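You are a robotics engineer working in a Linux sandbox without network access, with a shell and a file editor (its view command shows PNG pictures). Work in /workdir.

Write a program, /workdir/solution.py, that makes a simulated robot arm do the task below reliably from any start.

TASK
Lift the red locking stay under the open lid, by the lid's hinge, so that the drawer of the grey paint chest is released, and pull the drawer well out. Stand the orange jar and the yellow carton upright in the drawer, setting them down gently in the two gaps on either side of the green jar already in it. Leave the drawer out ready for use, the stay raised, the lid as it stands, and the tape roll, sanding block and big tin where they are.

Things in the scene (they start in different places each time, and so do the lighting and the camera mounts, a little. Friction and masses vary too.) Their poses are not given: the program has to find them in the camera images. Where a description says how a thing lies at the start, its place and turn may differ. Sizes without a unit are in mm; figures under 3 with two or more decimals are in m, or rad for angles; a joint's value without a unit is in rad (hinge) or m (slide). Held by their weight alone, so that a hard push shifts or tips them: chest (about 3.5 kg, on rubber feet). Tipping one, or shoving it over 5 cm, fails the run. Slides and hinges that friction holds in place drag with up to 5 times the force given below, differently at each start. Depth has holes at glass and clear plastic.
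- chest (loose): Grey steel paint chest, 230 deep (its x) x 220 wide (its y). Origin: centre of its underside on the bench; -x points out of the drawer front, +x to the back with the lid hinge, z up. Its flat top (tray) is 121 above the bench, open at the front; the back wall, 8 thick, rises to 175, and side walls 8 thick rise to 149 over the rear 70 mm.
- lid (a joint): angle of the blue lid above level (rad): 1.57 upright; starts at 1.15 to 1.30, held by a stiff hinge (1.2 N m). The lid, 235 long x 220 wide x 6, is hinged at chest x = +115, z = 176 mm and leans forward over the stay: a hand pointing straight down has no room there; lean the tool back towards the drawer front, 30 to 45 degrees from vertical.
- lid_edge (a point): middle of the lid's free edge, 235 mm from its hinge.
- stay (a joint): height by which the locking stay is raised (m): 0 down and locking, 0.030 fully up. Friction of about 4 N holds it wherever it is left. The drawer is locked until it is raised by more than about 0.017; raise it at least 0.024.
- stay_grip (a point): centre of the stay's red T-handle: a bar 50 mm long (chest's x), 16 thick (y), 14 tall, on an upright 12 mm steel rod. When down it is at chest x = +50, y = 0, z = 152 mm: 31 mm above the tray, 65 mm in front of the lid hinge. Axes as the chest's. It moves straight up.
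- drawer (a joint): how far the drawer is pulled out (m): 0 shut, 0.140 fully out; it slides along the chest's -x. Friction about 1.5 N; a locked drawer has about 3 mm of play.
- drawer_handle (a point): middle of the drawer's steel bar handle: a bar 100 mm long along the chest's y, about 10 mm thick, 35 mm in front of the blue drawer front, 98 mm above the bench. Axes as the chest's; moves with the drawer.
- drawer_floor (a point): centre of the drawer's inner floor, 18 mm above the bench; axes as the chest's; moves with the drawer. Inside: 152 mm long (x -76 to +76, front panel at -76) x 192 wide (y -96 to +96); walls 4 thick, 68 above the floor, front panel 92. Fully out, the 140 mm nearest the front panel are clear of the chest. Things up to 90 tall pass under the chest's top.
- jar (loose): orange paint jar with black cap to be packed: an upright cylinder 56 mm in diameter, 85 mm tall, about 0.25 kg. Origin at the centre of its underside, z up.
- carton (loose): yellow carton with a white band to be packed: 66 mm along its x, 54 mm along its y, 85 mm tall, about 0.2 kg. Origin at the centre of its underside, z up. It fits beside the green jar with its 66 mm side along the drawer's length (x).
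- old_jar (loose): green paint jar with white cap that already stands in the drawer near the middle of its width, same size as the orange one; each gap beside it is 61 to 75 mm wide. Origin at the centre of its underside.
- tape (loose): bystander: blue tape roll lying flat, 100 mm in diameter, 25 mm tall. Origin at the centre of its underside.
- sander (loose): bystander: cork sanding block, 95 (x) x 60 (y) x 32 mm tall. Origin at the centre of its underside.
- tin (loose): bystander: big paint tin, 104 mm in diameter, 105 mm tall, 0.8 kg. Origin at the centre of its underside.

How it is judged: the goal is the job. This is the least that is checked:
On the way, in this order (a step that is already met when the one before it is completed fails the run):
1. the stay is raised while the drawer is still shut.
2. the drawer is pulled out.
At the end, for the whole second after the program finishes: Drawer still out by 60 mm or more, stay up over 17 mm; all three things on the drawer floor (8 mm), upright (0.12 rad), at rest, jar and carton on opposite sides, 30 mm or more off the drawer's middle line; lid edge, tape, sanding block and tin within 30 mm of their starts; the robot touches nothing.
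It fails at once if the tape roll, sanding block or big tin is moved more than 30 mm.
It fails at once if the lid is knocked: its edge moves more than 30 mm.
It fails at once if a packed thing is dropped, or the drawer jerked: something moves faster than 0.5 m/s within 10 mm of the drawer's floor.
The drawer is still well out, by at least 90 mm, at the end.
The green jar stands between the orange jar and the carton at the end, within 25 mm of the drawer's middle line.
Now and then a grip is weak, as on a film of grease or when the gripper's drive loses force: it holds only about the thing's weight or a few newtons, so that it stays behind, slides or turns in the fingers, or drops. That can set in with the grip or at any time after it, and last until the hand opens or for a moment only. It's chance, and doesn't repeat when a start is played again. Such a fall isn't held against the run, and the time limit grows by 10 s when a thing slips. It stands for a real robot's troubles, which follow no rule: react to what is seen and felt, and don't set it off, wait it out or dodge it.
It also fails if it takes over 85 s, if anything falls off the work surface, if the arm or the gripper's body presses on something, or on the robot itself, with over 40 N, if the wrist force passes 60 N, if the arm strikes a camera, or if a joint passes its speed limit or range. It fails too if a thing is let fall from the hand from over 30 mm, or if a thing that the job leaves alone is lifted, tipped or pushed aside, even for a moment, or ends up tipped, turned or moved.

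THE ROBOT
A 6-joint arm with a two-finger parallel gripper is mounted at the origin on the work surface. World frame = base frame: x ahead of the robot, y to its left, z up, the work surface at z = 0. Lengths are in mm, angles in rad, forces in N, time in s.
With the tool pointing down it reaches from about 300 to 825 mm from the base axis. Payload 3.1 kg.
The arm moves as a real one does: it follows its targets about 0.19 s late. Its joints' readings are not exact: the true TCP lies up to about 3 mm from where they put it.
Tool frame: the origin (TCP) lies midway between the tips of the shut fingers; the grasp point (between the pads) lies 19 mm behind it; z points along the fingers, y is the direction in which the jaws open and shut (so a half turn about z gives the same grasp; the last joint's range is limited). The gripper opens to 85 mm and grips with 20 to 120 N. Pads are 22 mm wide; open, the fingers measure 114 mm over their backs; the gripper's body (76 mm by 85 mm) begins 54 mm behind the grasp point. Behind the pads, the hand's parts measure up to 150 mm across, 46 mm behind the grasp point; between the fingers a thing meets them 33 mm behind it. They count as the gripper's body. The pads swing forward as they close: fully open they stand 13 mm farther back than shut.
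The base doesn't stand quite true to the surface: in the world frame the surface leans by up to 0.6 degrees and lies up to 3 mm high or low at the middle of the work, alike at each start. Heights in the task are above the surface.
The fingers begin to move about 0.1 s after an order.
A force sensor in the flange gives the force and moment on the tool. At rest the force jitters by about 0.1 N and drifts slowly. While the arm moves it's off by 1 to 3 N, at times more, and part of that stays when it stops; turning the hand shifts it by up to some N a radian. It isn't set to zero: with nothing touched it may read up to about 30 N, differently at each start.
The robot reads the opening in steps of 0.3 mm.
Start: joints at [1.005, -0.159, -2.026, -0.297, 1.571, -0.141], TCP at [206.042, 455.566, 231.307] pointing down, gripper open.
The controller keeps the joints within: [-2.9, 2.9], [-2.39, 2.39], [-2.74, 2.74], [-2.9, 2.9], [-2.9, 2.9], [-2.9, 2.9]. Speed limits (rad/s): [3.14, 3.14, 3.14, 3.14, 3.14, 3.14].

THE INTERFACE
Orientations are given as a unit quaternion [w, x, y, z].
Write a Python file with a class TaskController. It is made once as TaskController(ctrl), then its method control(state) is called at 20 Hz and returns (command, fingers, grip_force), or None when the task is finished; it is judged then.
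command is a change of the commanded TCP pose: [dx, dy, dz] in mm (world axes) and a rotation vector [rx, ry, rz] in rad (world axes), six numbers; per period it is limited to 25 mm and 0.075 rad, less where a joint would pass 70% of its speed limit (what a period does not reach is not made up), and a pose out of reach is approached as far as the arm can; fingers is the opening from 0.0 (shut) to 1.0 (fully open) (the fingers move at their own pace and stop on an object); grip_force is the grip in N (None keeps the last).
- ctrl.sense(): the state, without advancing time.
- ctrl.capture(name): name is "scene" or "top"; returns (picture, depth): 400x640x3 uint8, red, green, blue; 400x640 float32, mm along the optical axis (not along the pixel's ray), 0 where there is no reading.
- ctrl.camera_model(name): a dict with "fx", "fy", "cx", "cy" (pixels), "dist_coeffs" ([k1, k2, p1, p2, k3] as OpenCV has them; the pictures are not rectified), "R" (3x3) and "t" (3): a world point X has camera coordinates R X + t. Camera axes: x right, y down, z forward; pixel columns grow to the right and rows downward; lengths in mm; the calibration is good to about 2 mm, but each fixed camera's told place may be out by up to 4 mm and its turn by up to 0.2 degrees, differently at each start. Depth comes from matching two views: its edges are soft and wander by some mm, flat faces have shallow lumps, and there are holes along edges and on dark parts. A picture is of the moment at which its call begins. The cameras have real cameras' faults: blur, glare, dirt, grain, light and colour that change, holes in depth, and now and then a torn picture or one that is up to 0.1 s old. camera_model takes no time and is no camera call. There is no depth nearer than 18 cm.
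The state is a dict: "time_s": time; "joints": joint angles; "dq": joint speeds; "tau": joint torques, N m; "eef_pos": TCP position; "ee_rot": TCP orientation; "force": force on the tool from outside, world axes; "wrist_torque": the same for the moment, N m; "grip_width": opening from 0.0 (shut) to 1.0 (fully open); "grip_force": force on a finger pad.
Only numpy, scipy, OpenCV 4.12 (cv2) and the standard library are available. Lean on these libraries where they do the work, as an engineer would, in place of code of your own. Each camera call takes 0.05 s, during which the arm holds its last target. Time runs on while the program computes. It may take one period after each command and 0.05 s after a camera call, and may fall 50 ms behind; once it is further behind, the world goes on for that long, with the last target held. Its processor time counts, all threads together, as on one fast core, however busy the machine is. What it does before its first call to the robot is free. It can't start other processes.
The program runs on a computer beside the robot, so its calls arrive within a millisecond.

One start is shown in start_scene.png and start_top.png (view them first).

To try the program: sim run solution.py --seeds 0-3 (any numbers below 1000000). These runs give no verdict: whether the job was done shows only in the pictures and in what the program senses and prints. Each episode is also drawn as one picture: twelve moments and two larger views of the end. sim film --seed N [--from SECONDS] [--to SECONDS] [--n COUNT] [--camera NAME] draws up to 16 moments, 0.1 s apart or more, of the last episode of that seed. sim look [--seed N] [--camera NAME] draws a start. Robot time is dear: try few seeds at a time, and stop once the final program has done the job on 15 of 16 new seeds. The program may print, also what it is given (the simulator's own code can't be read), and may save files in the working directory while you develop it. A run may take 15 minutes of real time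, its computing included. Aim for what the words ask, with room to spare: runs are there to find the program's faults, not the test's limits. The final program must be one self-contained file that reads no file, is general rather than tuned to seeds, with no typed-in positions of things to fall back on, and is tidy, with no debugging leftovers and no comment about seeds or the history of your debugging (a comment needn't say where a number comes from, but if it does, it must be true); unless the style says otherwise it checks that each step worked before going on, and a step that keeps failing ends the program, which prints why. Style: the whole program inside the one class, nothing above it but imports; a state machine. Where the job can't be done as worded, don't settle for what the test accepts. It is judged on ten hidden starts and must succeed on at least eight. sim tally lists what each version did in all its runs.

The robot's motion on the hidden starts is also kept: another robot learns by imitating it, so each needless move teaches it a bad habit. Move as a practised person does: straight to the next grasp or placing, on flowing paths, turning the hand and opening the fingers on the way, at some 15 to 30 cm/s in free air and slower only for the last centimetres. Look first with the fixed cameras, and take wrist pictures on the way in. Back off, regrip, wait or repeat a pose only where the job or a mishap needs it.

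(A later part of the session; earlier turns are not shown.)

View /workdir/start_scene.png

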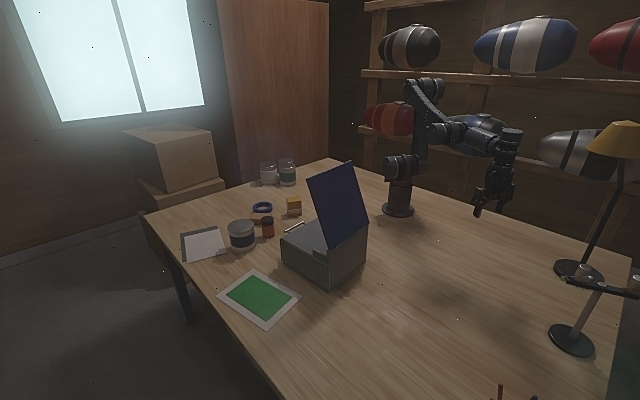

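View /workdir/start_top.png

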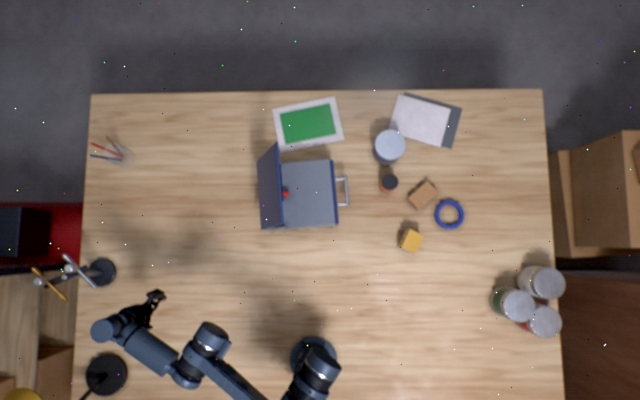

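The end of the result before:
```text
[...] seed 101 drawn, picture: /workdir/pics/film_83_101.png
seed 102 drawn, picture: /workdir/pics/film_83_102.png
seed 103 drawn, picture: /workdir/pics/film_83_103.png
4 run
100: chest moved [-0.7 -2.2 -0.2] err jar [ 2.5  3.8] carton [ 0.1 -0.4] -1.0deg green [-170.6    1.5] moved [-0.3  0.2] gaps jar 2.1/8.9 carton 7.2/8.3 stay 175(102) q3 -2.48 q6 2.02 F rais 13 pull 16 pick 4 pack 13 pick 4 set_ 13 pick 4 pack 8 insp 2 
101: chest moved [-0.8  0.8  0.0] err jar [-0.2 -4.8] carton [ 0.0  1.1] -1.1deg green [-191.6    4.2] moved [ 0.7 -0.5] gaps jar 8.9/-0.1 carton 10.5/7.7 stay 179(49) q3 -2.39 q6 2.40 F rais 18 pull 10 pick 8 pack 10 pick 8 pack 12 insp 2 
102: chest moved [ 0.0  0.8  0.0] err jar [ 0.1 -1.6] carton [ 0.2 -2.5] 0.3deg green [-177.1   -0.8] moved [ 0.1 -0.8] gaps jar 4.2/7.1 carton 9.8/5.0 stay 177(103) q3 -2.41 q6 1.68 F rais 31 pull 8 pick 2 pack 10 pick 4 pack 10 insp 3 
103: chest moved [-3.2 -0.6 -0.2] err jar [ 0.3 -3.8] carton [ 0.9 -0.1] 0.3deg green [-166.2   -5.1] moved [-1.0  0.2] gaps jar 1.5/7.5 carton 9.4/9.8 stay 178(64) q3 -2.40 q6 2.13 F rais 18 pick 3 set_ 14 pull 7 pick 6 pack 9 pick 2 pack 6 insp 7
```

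```bash
cd /workdir && sim tally; wc -l solution.py; md5sum solution.py; cat solution.py
```

View /workdir/pics/film_83_100.png

```text
version 1, cap.py: 8 runs, on seeds 0-7; peak wrist force 0 N, highest fall 0 mm, largest shift of a thing to be left alone 0 mm
version 2, cap.py: 48 runs, on seeds 8-55; peak wrist force 0 N, highest fall 0 mm, largest shift of a thing to be left alone 0 mm
version 3, sid.py: 1 runs, on seeds 4; peak wrist force 2 N, highest fall 0 mm, largest shift of a thing to be left alone 0 mm
version 4, dev.py: 5 runs, on seeds 3-7; peak wrist force 25 N, highest fall 0 mm, largest shift of a thing to be left alone 3 mm
version 5, dev.py: 4 runs, on seeds 0,10,16,21; peak wrist force 0 N, highest fall 0 mm, largest shift of a thing to be left alone 0 mm
version 6, dev.py: 4 runs, on seeds 0,10,16,21; peak wrist force 29 N, highest fall 0 mm, largest shift of a thing to be left alone 5 mm
version 7, dev.py: 4 runs, on seeds 10-12,18; peak wrist force 31 N, highest fall 0 mm, largest shift of a thing to be left alone 4 mm
version 8, dev.py: 3 runs, on seeds 3-5; peak wrist force 26 N, highest fall 0 mm, largest shift of a thing to be left alone 2 mm
version 9, dev.py: 2 runs, on seeds 3,7; peak wrist force 20 N, highest fall 117 mm, largest shift of a thing to be left alone 10 mm
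version 10, dev.py: 4 runs, on seeds 100-103; peak wrist force 30 N, highest fall 0 mm, largest shift of a thing to be left alone 4 mm
The program as it stands hasn't run.
1077 solution.py
5f52ebe1c292de629d223daa9ee75066  solution.py
import cv2
import numpy as np
from scipy import ndimage
from scipy.spatial.transform import Rotation


class TaskController:
    """Unlocks the paint chest, pulls its drawer out and packs the jar and the carton.

    A state machine. Each state is a generator that yields once per control period and returns
    the name of the next state, or None to end the program:

        survey -> raise_stay -> pull_drawer -> pick -> pack -> pick -> pack -> inspect
        pick -> set_aside    for a thing that blocks the drawer or can't be gripped for packing
        inspect -> pick      after a slip; pick -> stand_up if the thing has toppled

    Units are mm, rad, N and s. A hand pose is [x, y, z, yaw, lean] of the grasp point, where yaw
    is the heading of the tool's x axis and lean tips the fingers towards that heading. A frame
    is [x, y, yaw] on the bench as the top camera sees it; self.shift, which is found by touch,
    takes the camera's positions to the robot's. Heights are above the bench.
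    """

    # Robot
    PERIOD = 0.05
    START_TCP = (206.042, 455.566, 231.307)
    TCP_AHEAD = 19.0                                    # of the grasp point
    FLANGE_BEHIND = 165.0
    FULL_OPEN = 85.0
    SPEED = 280.0
    ACCELERATION = 520.0
    PATH_SCALE = np.array([1.0, 1.0, 1.0, 210.0, 260.0])   # a radian counts as so many mm of path
    UP = np.array([0.0, 0.0, 1.0])

    # Chest, in its own frame with the drawer shut
    TRAY_Z = 121.0
    STAY_GRASP = (46.0, 0.0, 155.0)
    STAY_LEAN = 0.66
    FRONT_X = -115.0                                    # the chest's front, and the panel's inner face
    PANEL_X = -127.0
    BAR_X = -162.0
    FLOOR_Z = 18.0
    FULL_TRAVEL = 140.0
    ROOMY_TRAVEL = 128.0                                # still leaves the hand ample room in the drawer
    LEAST_TRAVEL = 108.0

    # Things
    HALF_SIZE = {"jar": (28.0, 28.0), "carton": (33.0, 27.0)}
    HEIGHT = 85.0
    GRIP_Z = 71.0                                       # above the thing's underside
    HOVER_Z = 168.0
    CARRY_Z = 216.0
    SAFE_GAP = 6.0
    MAX_TRIES = 4

    def __init__(self, ctrl):
        self.ctrl = ctrl
        self.camera = ctrl.camera_model("top")
        self.eye = -self.camera["R"].T @ self.camera["t"]
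        self.rays = self._pixel_rays()
        self.state = ctrl.sense()
        self.forces, self.moments = [], []

        self.pose = np.r_[self.START_TCP + self.TCP_AHEAD * self.UP, self._sensed()[3], 0.0]
        self.sent = self.pose.copy()
        self.opening, self.grip = self.FULL_OPEN, 20.0
        self.way_out = []                # legs that lead clear of the last place and begin the next path

        self.slope = None                # of the bench
        self.shift = np.zeros(2)
        self.chest = None
        self.clutter = None              # points on everything that is to be left alone
        self.things = {}                 # unpacked things: name -> (frame, half sizes, height)
        self.stay_lifts = 0
        self.travel = self.wanted_travel = 0.0
        self.bar = None                  # where the hand left the drawer's handle
        self.gaps = None                 # name -> its place in the chest's frame

        self.thing = self.grasp = self.purpose = None
        self.held_width = 0.0
        self.last_touch = self.pose[:2]  # where the pads last felt something
        self.picks = 0
        self.failures = {}
        self.name = "survey"
        self.steps = self._survey()

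    def control(self, state):
        self.state = state
        self.forces = self.forces[-13:] + [np.array(state["force"])]
        self.moments = self.moments[-13:] + [np.array(state["wrist_torque"])]
        if state["grip_force"] > 0.5:
            self.last_touch = self._sensed()[:2]
        while True:
            try:
                next(self.steps)
                break
            except StopIteration as end:
                self.name = end.value
                if self.name is None:
                    return None
                self.steps = getattr(self, "_" + self.name)()
        (old_tcp, old_turn), (tcp, turn) = self._tcp(self.sent), self._tcp(self.pose)
        self.sent = self.pose.copy()
        command = np.r_[tcp - old_tcp, (turn * old_turn.inv()).as_rotvec()]
        return command, self.opening / self.FULL_OPEN, self.grip

    def _retry(self, why, state):
        """Counts a failure and returns the state that deals with it, or None if it keeps recurring."""
        self.failures[why] = self.failures.get(why, 0) + 1
        if self.failures[why] >= self.MAX_TRIES:
            return self._give_up(f"{why} ({self.MAX_TRIES} times)")
        print(f"At {self.state['time_s']:.1f} s {why}; trying again.")
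        return state

    @staticmethod
    def _give_up(why):
        print(f"Stopped: {why}.")

    # ------------------------------------------------------------------ states

    def _survey(self):
        """Finds the chest, the two things and everything that must be left alone."""
        image, cloud = self._look()
        self.chest = self._find_chest(image, cloud)
        self.things = {}
        for name in ("carton", "jar"):
            found = self._find_standing(name, image, cloud)
            if self.chest is None or found is None:
                yield from self._wait(4)
                return self._retry(f"the {'chest' if self.chest is None else name} was not found", "survey")
            self.things[name] = found
        self.clutter = self._find_clutter(image, cloud)

        # Round the side of the lid to its front, high enough to keep the elbow from folding tight.
        x, y = self._to_frame(self.chest, self.pose[:2])
        if x > 170 and abs(y) < 220:
            self.way_out.append(self._leg(self._at_chest(110, 212 * np.sign(y), 285, 0.0, 0.1), 60, blend=120))
        self.way_out.append(self._leg(self._at_chest(-75, 200 * np.sign(y), 295, 0.0, 0.33), 50, blend=120))
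        return "raise_stay"

    def _raise_stay(self):
        """Grips the T-handle with the hand leaning away from the lid and draws it up."""
        # After a slip the stay may be anywhere in its travel, so it is gripped at mid height.
        grasp = self._raised(self._at_chest(*self.STAY_GRASP, 0.0, self.STAY_LEAN), 14 * (self.stay_lifts > 0))
        across = self._chest_axis(1)
        legs = self.way_out + [self._leg(self._backed(grasp, 100), 45, blend=60)] if self.way_out else []
        self.way_out, self.grip = [], 20.0
        blocked = yield from self._reach(legs + [self._leg(self._backed(grasp, 22), 42, 220),
                                                 self._leg(grasp, 38, 80)])
        free = self._force()
        offset = 0.0 if blocked else (yield from self._close_centred(across, free, 15.5))
        if blocked or not 11 < self._width() < 21:
            yield from self._open(45)
            yield from self._move([self._leg(self._backed(self.pose, 60), 45, 150)])
            return self._retry("the stay was not gripped", "raise_stay")
        if not self.stay_lifts:
            self.shift += offset * across[:2]

        def high_enough(came, drags, pads):
            # A dip in the load or the grip means the fingers slid: then only the end stop tells the height.
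            return (came > 26.5 and not self.stay_lifts and min(pads[-len(drags):]) > self.grip / 2
                    and np.percentile(drags, 10) > max(0.6 * np.percentile(drags, 90), 2.5))

        self.grip = 60.0
        stages = [(45, 16)] if self.stay_lifts else [(28, 55), (54, 12)]
        raised, _ = yield from self._slide(self.UP, stages, 0, high_enough, 25, free, across)
        self.stay_lifts += 1
        held = self._width() > 11
        yield from self._open(40)
        if not (raised and held):
            return self._retry("the stay slipped before it was fully up", "raise_stay")
        self.way_out = [self._leg(self._backed(self.pose, 70), 40, 220, blend=30)]
        return self._next_job()

    def _pull_drawer(self):
        """Takes the bar from above, checks the stay with the camera and pulls the drawer out."""
        along = self._chest_axis(0)
        grasp = self._at_chest(self.BAR_X - self.travel, 0, 107, -np.pi / 2)
        legs = self.way_out or [self._leg(self._at_height(self.pose, 180), self.opening, blend=40)]
        self.way_out, self.grip = [], 40.0
        blocked = yield from self._reach(legs + [self._leg(self._raised(grasp, 73), 26, blend=48),
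                                                 self._leg(self._raised(grasp, 22), 26, 220),
                                                 self._leg(grasp, 26, 65)])
        if blocked:
            on_chest = self._sensed()[2] - grasp[2] > 18
            self.shift += along[:2] * (-5 if on_chest else 5)
            return self._retry("a finger met the drawer's handle or front", "pull_drawer")
        self.opening = 19.0
        yield
        if not self.travel and self.stay_lifts < 2 and self._stay_looks_low(self._look(3)[1]):
            return self._back_to_stay("the stay is not high enough")

        # The fingers close round the bar without pinching it, so no side force reaches the loose chest.
        distance = self.wanted_travel - self.travel - 1
        stages = [(9, 40), (max(distance - 4, 10), 170), (distance + 14, 22)]
        _, pads = yield from self._slide(-along, stages, 13, lambda came, *_: came > distance - 2, 12.5, self._force())
        hooked = np.percentile(pads, 75) > 0.2
        self.bar = self._sensed()[:2] + (self._width() - 10) / 2 * along[:2]
        travel = self.travel + along[:2] @ (grasp[:2] - self.bar)
        yield from self._open(24)
        if travel < 12:
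            return self._back_to_stay("the drawer is still locked")
        if not hooked:
            return self._retry("the drawer did not follow the hand", "pull_drawer")
        self.travel = travel
        if travel < self.wanted_travel - 12:
            return self._retry("the drawer stopped short", "pull_drawer")
        return self._next_job()

    def _back_to_stay(self, why):
        self.way_out = [self._leg(self._at_height(self.pose, 220), self.opening, blend=60)]
        return self._retry(why, "raise_stay")

    def _pick(self):
        """Grips the chosen thing. The first time, looks into the drawer while the fingers close."""
        name = self.thing
        grasp, size, opening = self.grasp
        legs = self._route(grasp, opening, 42, [self.HOVER_Z, self.CARRY_Z])
        blocked = yield from self._reach(legs + [self._leg(self._raised(grasp, 24), opening, 220),
                                                 self._leg(grasp, opening, 80)])
        self.last_touch = grasp[:2]
        if blocked:
            return self._retry(f"the hand met something beside the {name}", "inspect")
        self.grip, self.opening = 60.0 if self.purpose == "stand_up" else 40.0, 0.0
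        yield
        if self.purpose == "pack" and self.gaps is None:
            self._measure_gaps(*self._look())
        yield from self._close()
        self.held_width = self._width()
        if abs(self.held_width - size) > 6:
            yield from self._open(opening)
            return self._retry(f"the {name} was not gripped squarely", "inspect")
        self.grasp = self._sensed(), size, opening
        return self.purpose

    def _pack(self):
        """Carries the held thing to its gap and lowers it to the drawer's floor by feel."""
        name = self.thing
        grasp, size, _ = self.grasp
        while self.gaps is None:
            if (yield from self._carry(self._route(self._viewpoint(self._drawer_middle()), 0, 0, [self.CARRY_Z]))):
                return self._not_set_down("lost")
            self._measure_gaps(*self._look())
            if self.gaps is None and not self._retry("the green jar was not seen", "pack"):
                return None
        off_centre = self._to_frame(grasp[[0, 1, 3]], self.things[name][0][:2] + self.shift)[0]
        x, y = self.gaps[name]
        seat = self._at_chest(x, y + off_centre, self.FLOOR_Z + self.GRIP_Z, -np.pi / 2)
        # The hand coasts on a little through the base joint's play, so the swing aims short.
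        swing = np.arctan2(seat[1], seat[0]) - np.arctan2(self.pose[1], self.pose[0])
        short = np.r_[self._turn(-0.007 * np.sign(swing)) @ seat[:2], seat[2:]]
        legs = self._route(short, 0, 94, [self.CARRY_Z]) + [self._leg(self._raised(short, 92), 0, 180)]
        while True:
            # Slowly past the green jar's cap and the wall's rim, then down to the floor.
            if legs or self.pose[2] > seat[2] + 70:
                legs.append(self._leg(self._raised(seat, 65), 0, 55))
            outcome = yield from self._set_down(legs, seat, 110)
            if outcome == "lost":
                return self._not_set_down(outcome)
            if outcome == "down":
                break
            if not self._retry(f"the {name} caught on the edge of its gap", "pack"):
                return None
            across = self._chest_axis(1)
            seat[:3] -= 4 * across * np.sign(across[:2] @ self._contact_side())
            clear = self._raised(self.pose, 8)
            over_gap = np.r_[seat[:2], clear[2:]]
            yield from self._carry([self._leg(clear, 0, 80, blend=3), self._leg(over_gap, 0, 40)], 1.5)
            self.forces, self.moments, legs = self.forces[-1:], self.moments[-1:], []
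        yield from self._open(size + 8)
        del self.things[name]
        return self._next_job()

    def _set_aside(self):
        """Stands the thing on a free spot, turned so that it can be packed from there."""
< truncated lines 288-841 >
...t)
            ends = self._project(frame, edges)
            along = ends[:, 1] - ends[:, 0]
            length = np.hypot(*along.T)
            normal = along[:, ::-1] * [1, -1] / length[:, None]
            motion = np.array([((self._project(frame + step, edges) - ends).mean(1) * normal).sum(1)
                               for step in np.diag(span)]).T
            samples = (ends[:, 0, None, None] + along[:, None, None] * np.linspace(0.1, 0.9, 7)[:, None, None]
                       + normal[:, None, None] * offsets[:, None]).astype(np.float32)
            profiles = cv2.remap(image, samples.reshape(-1, len(offsets), 2), None, cv2.INTER_CUBIC)
            profiles = profiles.reshape(len(edges), 7, -1, 3).mean(1) @ channels.T
            contrast = np.linalg.norm(ndimage.gaussian_filter1d(profiles, 1.6, axis=1, order=1), axis=2)
            contrast *= length[:, None] / np.sqrt(contrast.max(1, keepdims=True) + 1e-3)
            scores = sum(np.interp(moved, offsets, row) for moved, row in zip(motion @ trials.T, contrast))
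            frame += trials[np.argmax(scores)] * span
            span /= 3.5
        return frame, scores.max() / length.sum()

    def _patch(self, values, frame, xs, ys, height):
        """The per-pixel values over a rectangle of the frame at the given height, as a flat list."""
        x, y = np.meshgrid(np.arange(*xs, 3.0), np.arange(*ys, 3.0))
        pixels = self._project(frame, np.c_[x.ravel(), y.ravel(), np.full(x.size, height)])
        columns, rows = np.clip(pixels.round(), 0, [639, 399]).astype(int).T
        return values[rows, columns]

    @staticmethod
    def _ring_mean(values, outer, inner=-1.0):
        """Mean over a disc or ring about each pixel; radii in pixels."""
        radius = np.hypot(*np.mgrid[-15:16, -15:16])
        kernel = ((radius <= outer) & (radius > inner)).astype(np.float32)
        return cv2.filter2D(values.astype(np.float32), -1, kernel / kernel.sum())

    @staticmethod
    def _peak(score):
        return np.unravel_index(np.argmax(cv2.GaussianBlur(score.astype(np.float32), (0, 0), 1.5)), score.shape)

    # ------------------------------------------------------------------ edge models

    def _drawer_edges(self, travel):
        """The front panel, the handle's bar and, once they show, the glinting rims of the side walls."""
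        edges = [((x - travel, y, 110), (x - travel, y + 50, 110))
                 for x in (self.FRONT_X, self.PANEL_X) for y in (-100, -50, 0, 50)]
        edges += [((self.BAR_X + x - travel, y, 98), (self.BAR_X + x - travel, y + 35, 98))
                  for x in (-5, 5) for y in (-35, 0)]
        if travel:
            edges += [((self.PANEL_X - travel, y, 110), (self.FRONT_X - travel, y, 110)) for y in (-108, 108)]
            edges += [((x - travel, y, 86), (x + 40 - travel, y, 86))
                      for x in (-105, -65) for y in (-102, -94, 94, 102)]
        return edges

    def _chest_edges(self, travel):
        edges = [((x, y, self.TRAY_Z), (x + 50, y, self.TRAY_Z)) for x in (-110, -60, -10) for y in (-110, 110)]
        stay_z = 189 if travel else 159
        return edges + [((27, y, stay_z), (50, y, stay_z)) for y in (-8, 8)] + self._drawer_edges(travel)

    def _carton_edges(self, eye):
        """The top's rim, and the white band on the sides that the camera sees well."""
        corners = np.array([(1, 1), (-1, 1), (-1, -1), (1, -1)]) * self.HALF_SIZE["carton"]
        edges = []
        for a, b in zip(corners, np.roll(corners, -1, 0)):
            middle = (a + b) / 2
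            band_shows = (eye - middle) @ middle / np.hypot(*middle) > 250
            for z in (self.HEIGHT, 47, 25) if band_shows else (self.HEIGHT,):
                edges += [((*a, z), (*middle, z)), ((*middle, z), (*b, z))]
        return edges

    @staticmethod
    def _cap_edges(eye, radius=27.5, top=HEIGHT, thickness=16.0):
        """A round cap's outline: its upper rim on the far side, its lower rim on the camera's side."""
        angles = np.linspace(0, 2 * np.pi, 17)
        rim = radius * np.c_[np.cos(angles), np.sin(angles)]
        heights = top - thickness * ((rim[:-1] + rim[1:]) @ eye > 0)
        return [((*a, z), (*b, z)) for a, b, z in zip(rim, rim[1:], heights)]

    @staticmethod
    def _lying_edges(half_width, height, marks):
        """A toppled thing with its top end towards +x; marks are the x of the colour borders across it."""
        edges = [((x, y, height), (x + 28, y, height)) for x in (-42, -14, 14) for y in (-half_width, half_width)]
        return edges + [((x, y, height), (x, y + half_width, height))
                        for x in (-42.5, 42.5, *marks) for y in (-half_width, 0)]

    # ------------------------------------------------------------------ recognition

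    def _find_chest(self, image, cloud):
        height, radius = cloud[..., 2], np.hypot(cloud[..., 0], cloud[..., 1])
        labels, _ = ndimage.label(ndimage.binary_opening(
            (abs(height - self.TRAY_Z) < 12) & (radius > 250) & (radius < 900), np.ones((3, 3))))
        areas = np.bincount(labels.ravel(), minlength=2)[1:]
        if areas.max() < 2000:
            return None
        tray = cloud[labels == 1 + np.argmax(areas)][:, :2]
        centre, _, degrees = cv2.minAreaRect(tray.astype(np.float32))
        lid = cloud[(height > 200) & (height < 420)][:, :2] - centre
        lid = lid[np.hypot(*lid.T) < 190]
        # Seen edge on, the lid may give no depth; the stay and the walls also mark the back.
        raised = cloud[(height > 138) & (height < 200)][:, :2] - centre
        back = np.vstack([lid, raised[np.hypot(*raised.T) < 150]])
        if not len(back):
            return None
        yaw = max(np.radians(degrees) + np.pi / 2 * np.arange(-2, 2),
                  key=lambda angle: np.median(back, axis=0) @ self._turn(angle)[:, 0])
        x, y = (tray @ self._turn(yaw)).T
        origin = self._turn(yaw) @ [np.percentile(x, 1) + 113, np.percentile(y, [2, 98]).mean()]
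        return self._fit(image, np.r_[origin, yaw], lambda _: self._chest_edges(0), 9, 0.08)[0]

    def _on_open_bench(self, xy):
        """Whether the points are within reach, ahead of the robot and outside the chest and its drawer."""
        radius = np.hypot(xy[..., 0], xy[..., 1])
        inside = False
        if self.chest is not None:
            x, y = np.moveaxis(self._to_frame(self.chest, xy), -1, 0)
            inside = (x < 135) & (x > self.PANEL_X - self.travel - 12) & (abs(y) < 122)
        return (radius > 340) & (radius < 830) & (xy[..., 0] > 100) & np.logical_not(inside)

    def _likeness(self, name, image, cloud):
        """For each pixel, from 0 to 1, how much it looks like the carton's yellow or the jar's black cap."""
        colour = self._ring_mean(image, 5)
        if name == "carton":
            return np.clip((colour[..., :2].min(2) - colour[..., 2]) / (colour.mean(2) + 20) / 0.4, 0, 1)
        bench = np.median(image[::4, ::4][abs(cloud[::4, ::4, 2]) < 10].mean(1))
        return np.clip(2.4 - 2 * colour.max(2) / bench, 0.25, 1)    # glare can wash the black out

    def _find_standing(self, name, image, cloud):
        """The thing as (frame, half sizes, height) if it stands upright on the bench, else None."""
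        height, spots = cloud[..., 2], self._plane_points(self.HEIGHT)
        hole = 0.45 * np.isnan(height)    # the black cap may give no depth in places
        level = self._ring_mean(((height > 73) & (height < 98)) + hole, 6)
        alone = 1 - self._ring_mean((height > 65) + hole, 15, 12.5)
        score = np.clip(level + alone - 1, 0, 1) * (level > 0.52)
        score *= self._likeness(name, image, cloud) * self._on_open_bench(spots)
        for other, (frame, _, _) in self.things.items():
            if other != name:
                score *= np.linalg.norm(spots - frame[:2], axis=2) > 40
        peak = self._peak(score)
        if score[peak] < 0.2:
            return None
        return self._fit_standing(name, image, spots[peak])

    def _fit_standing(self, name, image, xy):
        if name == "jar":
            fits = [self._fit(image, np.r_[xy, 0], self._cap_edges, 10, 0)]
        else:
            fits = [self._fit(image, np.r_[xy, yaw], self._carton_edges, 9, 0.3) for yaw in np.arange(6) * np.pi / 6]
        return max(fits, key=lambda fit: fit[1])[0], self.HALF_SIZE[name], self.HEIGHT

    def _find_lying(self, name, image, cloud):
        """The thing as (frame, half sizes, height) if it lies on the bench, its top towards the frame's +x."""
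        height = cloud[..., 2]
        score = self._ring_mean((height > 42) & (height < 76), 6) * self._on_open_bench(self._plane_points(55))
        peak = self._peak(score)
        if score[peak] < 0.7:
            return None
        start = self._plane_points(55)[peak]
        blob = cloud[(height > 42) & (height < 76)][:, :2]
        centre = blob[np.hypot(*(blob - start).T) < 60].mean(0)
        if name == "jar":
            shapes = [(28.0, 56.0, self._lying_edges(26, 38, [26.5]))]
        else:
            shapes = [(w, h, self._lying_edges(w, h, [-17.5, 4.5])) for w, h in ((33.0, 54.0), (27.0, 66.0))]
        fits = [(*self._fit(image, np.r_[centre, yaw], lambda _: edges, 9, 0.3), half_width, top)
                for half_width, top, edges in shapes for yaw in np.arange(12) * np.pi / 6]
        frame, _, half_width, top = max(fits, key=lambda fit: fit[1])
        return frame, (self.HEIGHT / 2, half_width), top

    def _find_at_rest(self, name):
        """Watches a toppled thing until it has stopped rolling."""
        last = None
        for _ in range(8):
            found = self._find_lying(name, *self._look(3))
            if found is None or (last and np.linalg.norm(found[0][:2] - last[0][:2]) < 2.5):
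                return found
            last = found
            yield from self._wait(4)
        return None

    def _find_clutter(self, image, cloud):
        """Points on whatever else stands on the bench."""
        height = cv2.medianBlur(np.nan_to_num(cloud[..., 2], nan=-99).astype(np.float32), 3)
        level = cv2.morphologyEx(height, cv2.MORPH_GRADIENT, np.ones((3, 3))) < 25
        x, y = np.moveaxis(self._to_frame(self.chest, cloud[..., :2]), -1, 0)
        chest = (abs(x) < 150) & (abs(y) < 128) | (abs(x - self.BAR_X) < 25) & (abs(y) < 65)
        radius = np.hypot(cloud[..., 0], cloud[..., 1])
        mask = level & (height > 12) & (height < 200) & (radius > 200) & (radius < 900) & ~chest
        for frame, half, _ in self.things.values():
            mask &= (abs(self._to_frame(frame, cloud[..., :2])) > np.array(half) + 3).any(2)
        labels, _ = ndimage.label(ndimage.binary_opening(mask, np.ones((2, 2))), np.ones((3, 3)))
        parts = [np.zeros((0, 3))]
        for label in 1 + np.flatnonzero(np.bincount(labels.ravel())[1:] >= 25):
            blob = labels == label
            top, points = np.median(height[blob]), cloud[blob]
            if abs(top - 105) < 10 and 350 < len(points) < 950:
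                # The tin is tall enough to meet the hand, and depth blurs its rim: take that from colour.
                start = np.r_[np.median(points[:, :2], axis=0), 0]
                frame, _ = self._fit(image, start, lambda eye: self._cap_edges(eye, 52, 105, 0), 10, 0)
                parts.append(self._outline(frame, (53, 53), 105))
            points[:, 2] = np.minimum(height[blob], top) + 5 * (top < 50)
            parts.append(points[::3])
        return np.vstack(parts)

    def _stay_looks_low(self, cloud):
        x, y = np.moveaxis(self._to_frame(self.chest, cloud[..., :2]), -1, 0)
        heights = cloud[..., 2][(abs(x - 45) < 25) & (abs(y) < 12) & (abs(cloud[..., 2] - 170) < 35)]
        return len(heights) > 30 and np.percentile(heights, 75) < 167    # blur takes some 15 mm off the thin bar

    def _measure_gaps(self, image, cloud):
        """Finds the open drawer and the green jar, and shares out the gaps; leaves them None if hidden."""
        drawer = np.r_[self._from_frame(self.chest, (-self.travel, 0)), self.chest[2]]
        hidden = ~(self._patch(cloud[..., 2], drawer, (-125, -10), (-100, 100), 100) < 135)
        x, y = np.moveaxis(self._to_frame(drawer, self._plane_points(self.FLOOR_Z + self.HEIGHT)), -1, 0)
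        score = self._ring_mean(abs(cloud[..., 2] - self.FLOOR_Z - self.HEIGHT) < 12, 7)
        peak = self._peak(score * ((abs(y) < 20) & (abs(x + 45) < 45)))
        if hidden.mean() > 0.3 or score[peak] < 0.5:
            return
        top = self.FLOOR_Z + self.HEIGHT
        green, _ = self._fit(image, np.r_[self._plane_points(top)[peak], 0],
                             lambda eye: self._cap_edges(eye, 28, top, 8), 9, 0)
        drawer, _ = self._fit(image, drawer, lambda _: self._drawer_edges(0), 9, 0)
        self.travel = min(-self._to_frame(self.chest, drawer[:2])[0], self.FULL_TRAVEL)
        self.chest, _ = self._fit(image, self.chest, lambda _: self._chest_edges(self.travel), 6, 0.03)
        along = self._chest_axis(0)[:2]
        self.shift += along * (along @ (self.bar - self._at_chest(self.BAR_X - self.travel, 0, 0, 0)[:2]))

        # The carton gets the wider gap. The jar, being round, gains room by standing a little fore or aft.
        green_x, green_y = self._to_frame(self.chest, green[:2])
        side = 1.0 if green_y < 0 else -1.0
        stagger = min(4 * abs(green_y), 18) * np.sign(self.FRONT_X - self.travel / 2 - 5 - green_x)
        jar_x = self._within_hand_room("jar", green_x + stagger)
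        apart = np.sqrt(56 ** 2 - min(abs(jar_x - green_x), 22) ** 2)
        self.gaps = {"carton": (self._within_hand_room("carton", green_x), (green_y + side * (28 + 96)) / 2),
                     "jar": (jar_x, (green_y - side * (apart + 96 - 28)) / 2)}

        for name, (frame, _, height) in self.things.items():
            in_view = (self._patch(cloud[..., 2], frame, (-45, 46), (-45, 46), height) > 125).mean() < 0.01
            if name != self.thing and height == self.HEIGHT and in_view:
                self.things[name] = self._fit_standing(name, image, frame[:2])

    def _within_hand_room(self, name, x):
        """The nearest x in the drawer that keeps the fingers off its front and the knuckles off the chest."""
        half = self.HALF_SIZE[name][0]
        foremost, hindmost = self.FRONT_X - self.travel + half + 29, self.FRONT_X - half - 38
        return np.clip(x, foremost, hindmost) if foremost < hindmost else (foremost + hindmost) / 2

    def _is_packed(self, name, image, cloud):
        """Whether the thing's top is seen level and at its upright height in its gap."""
        if self.gaps is None:
            return False
        top = self.FLOOR_Z + self.HEIGHT
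        x, y = np.moveaxis(self._to_frame(self.chest, self._plane_points(top)) - self.gaps[name], -1, 0)
        level = self._ring_mean((abs(cloud[..., 2] - top) < 12) + 0.6 * np.isnan(cloud[..., 2]), 5)
        return (level * ((abs(x) < 30) & (abs(y) < 10))).max() > 0.58
```

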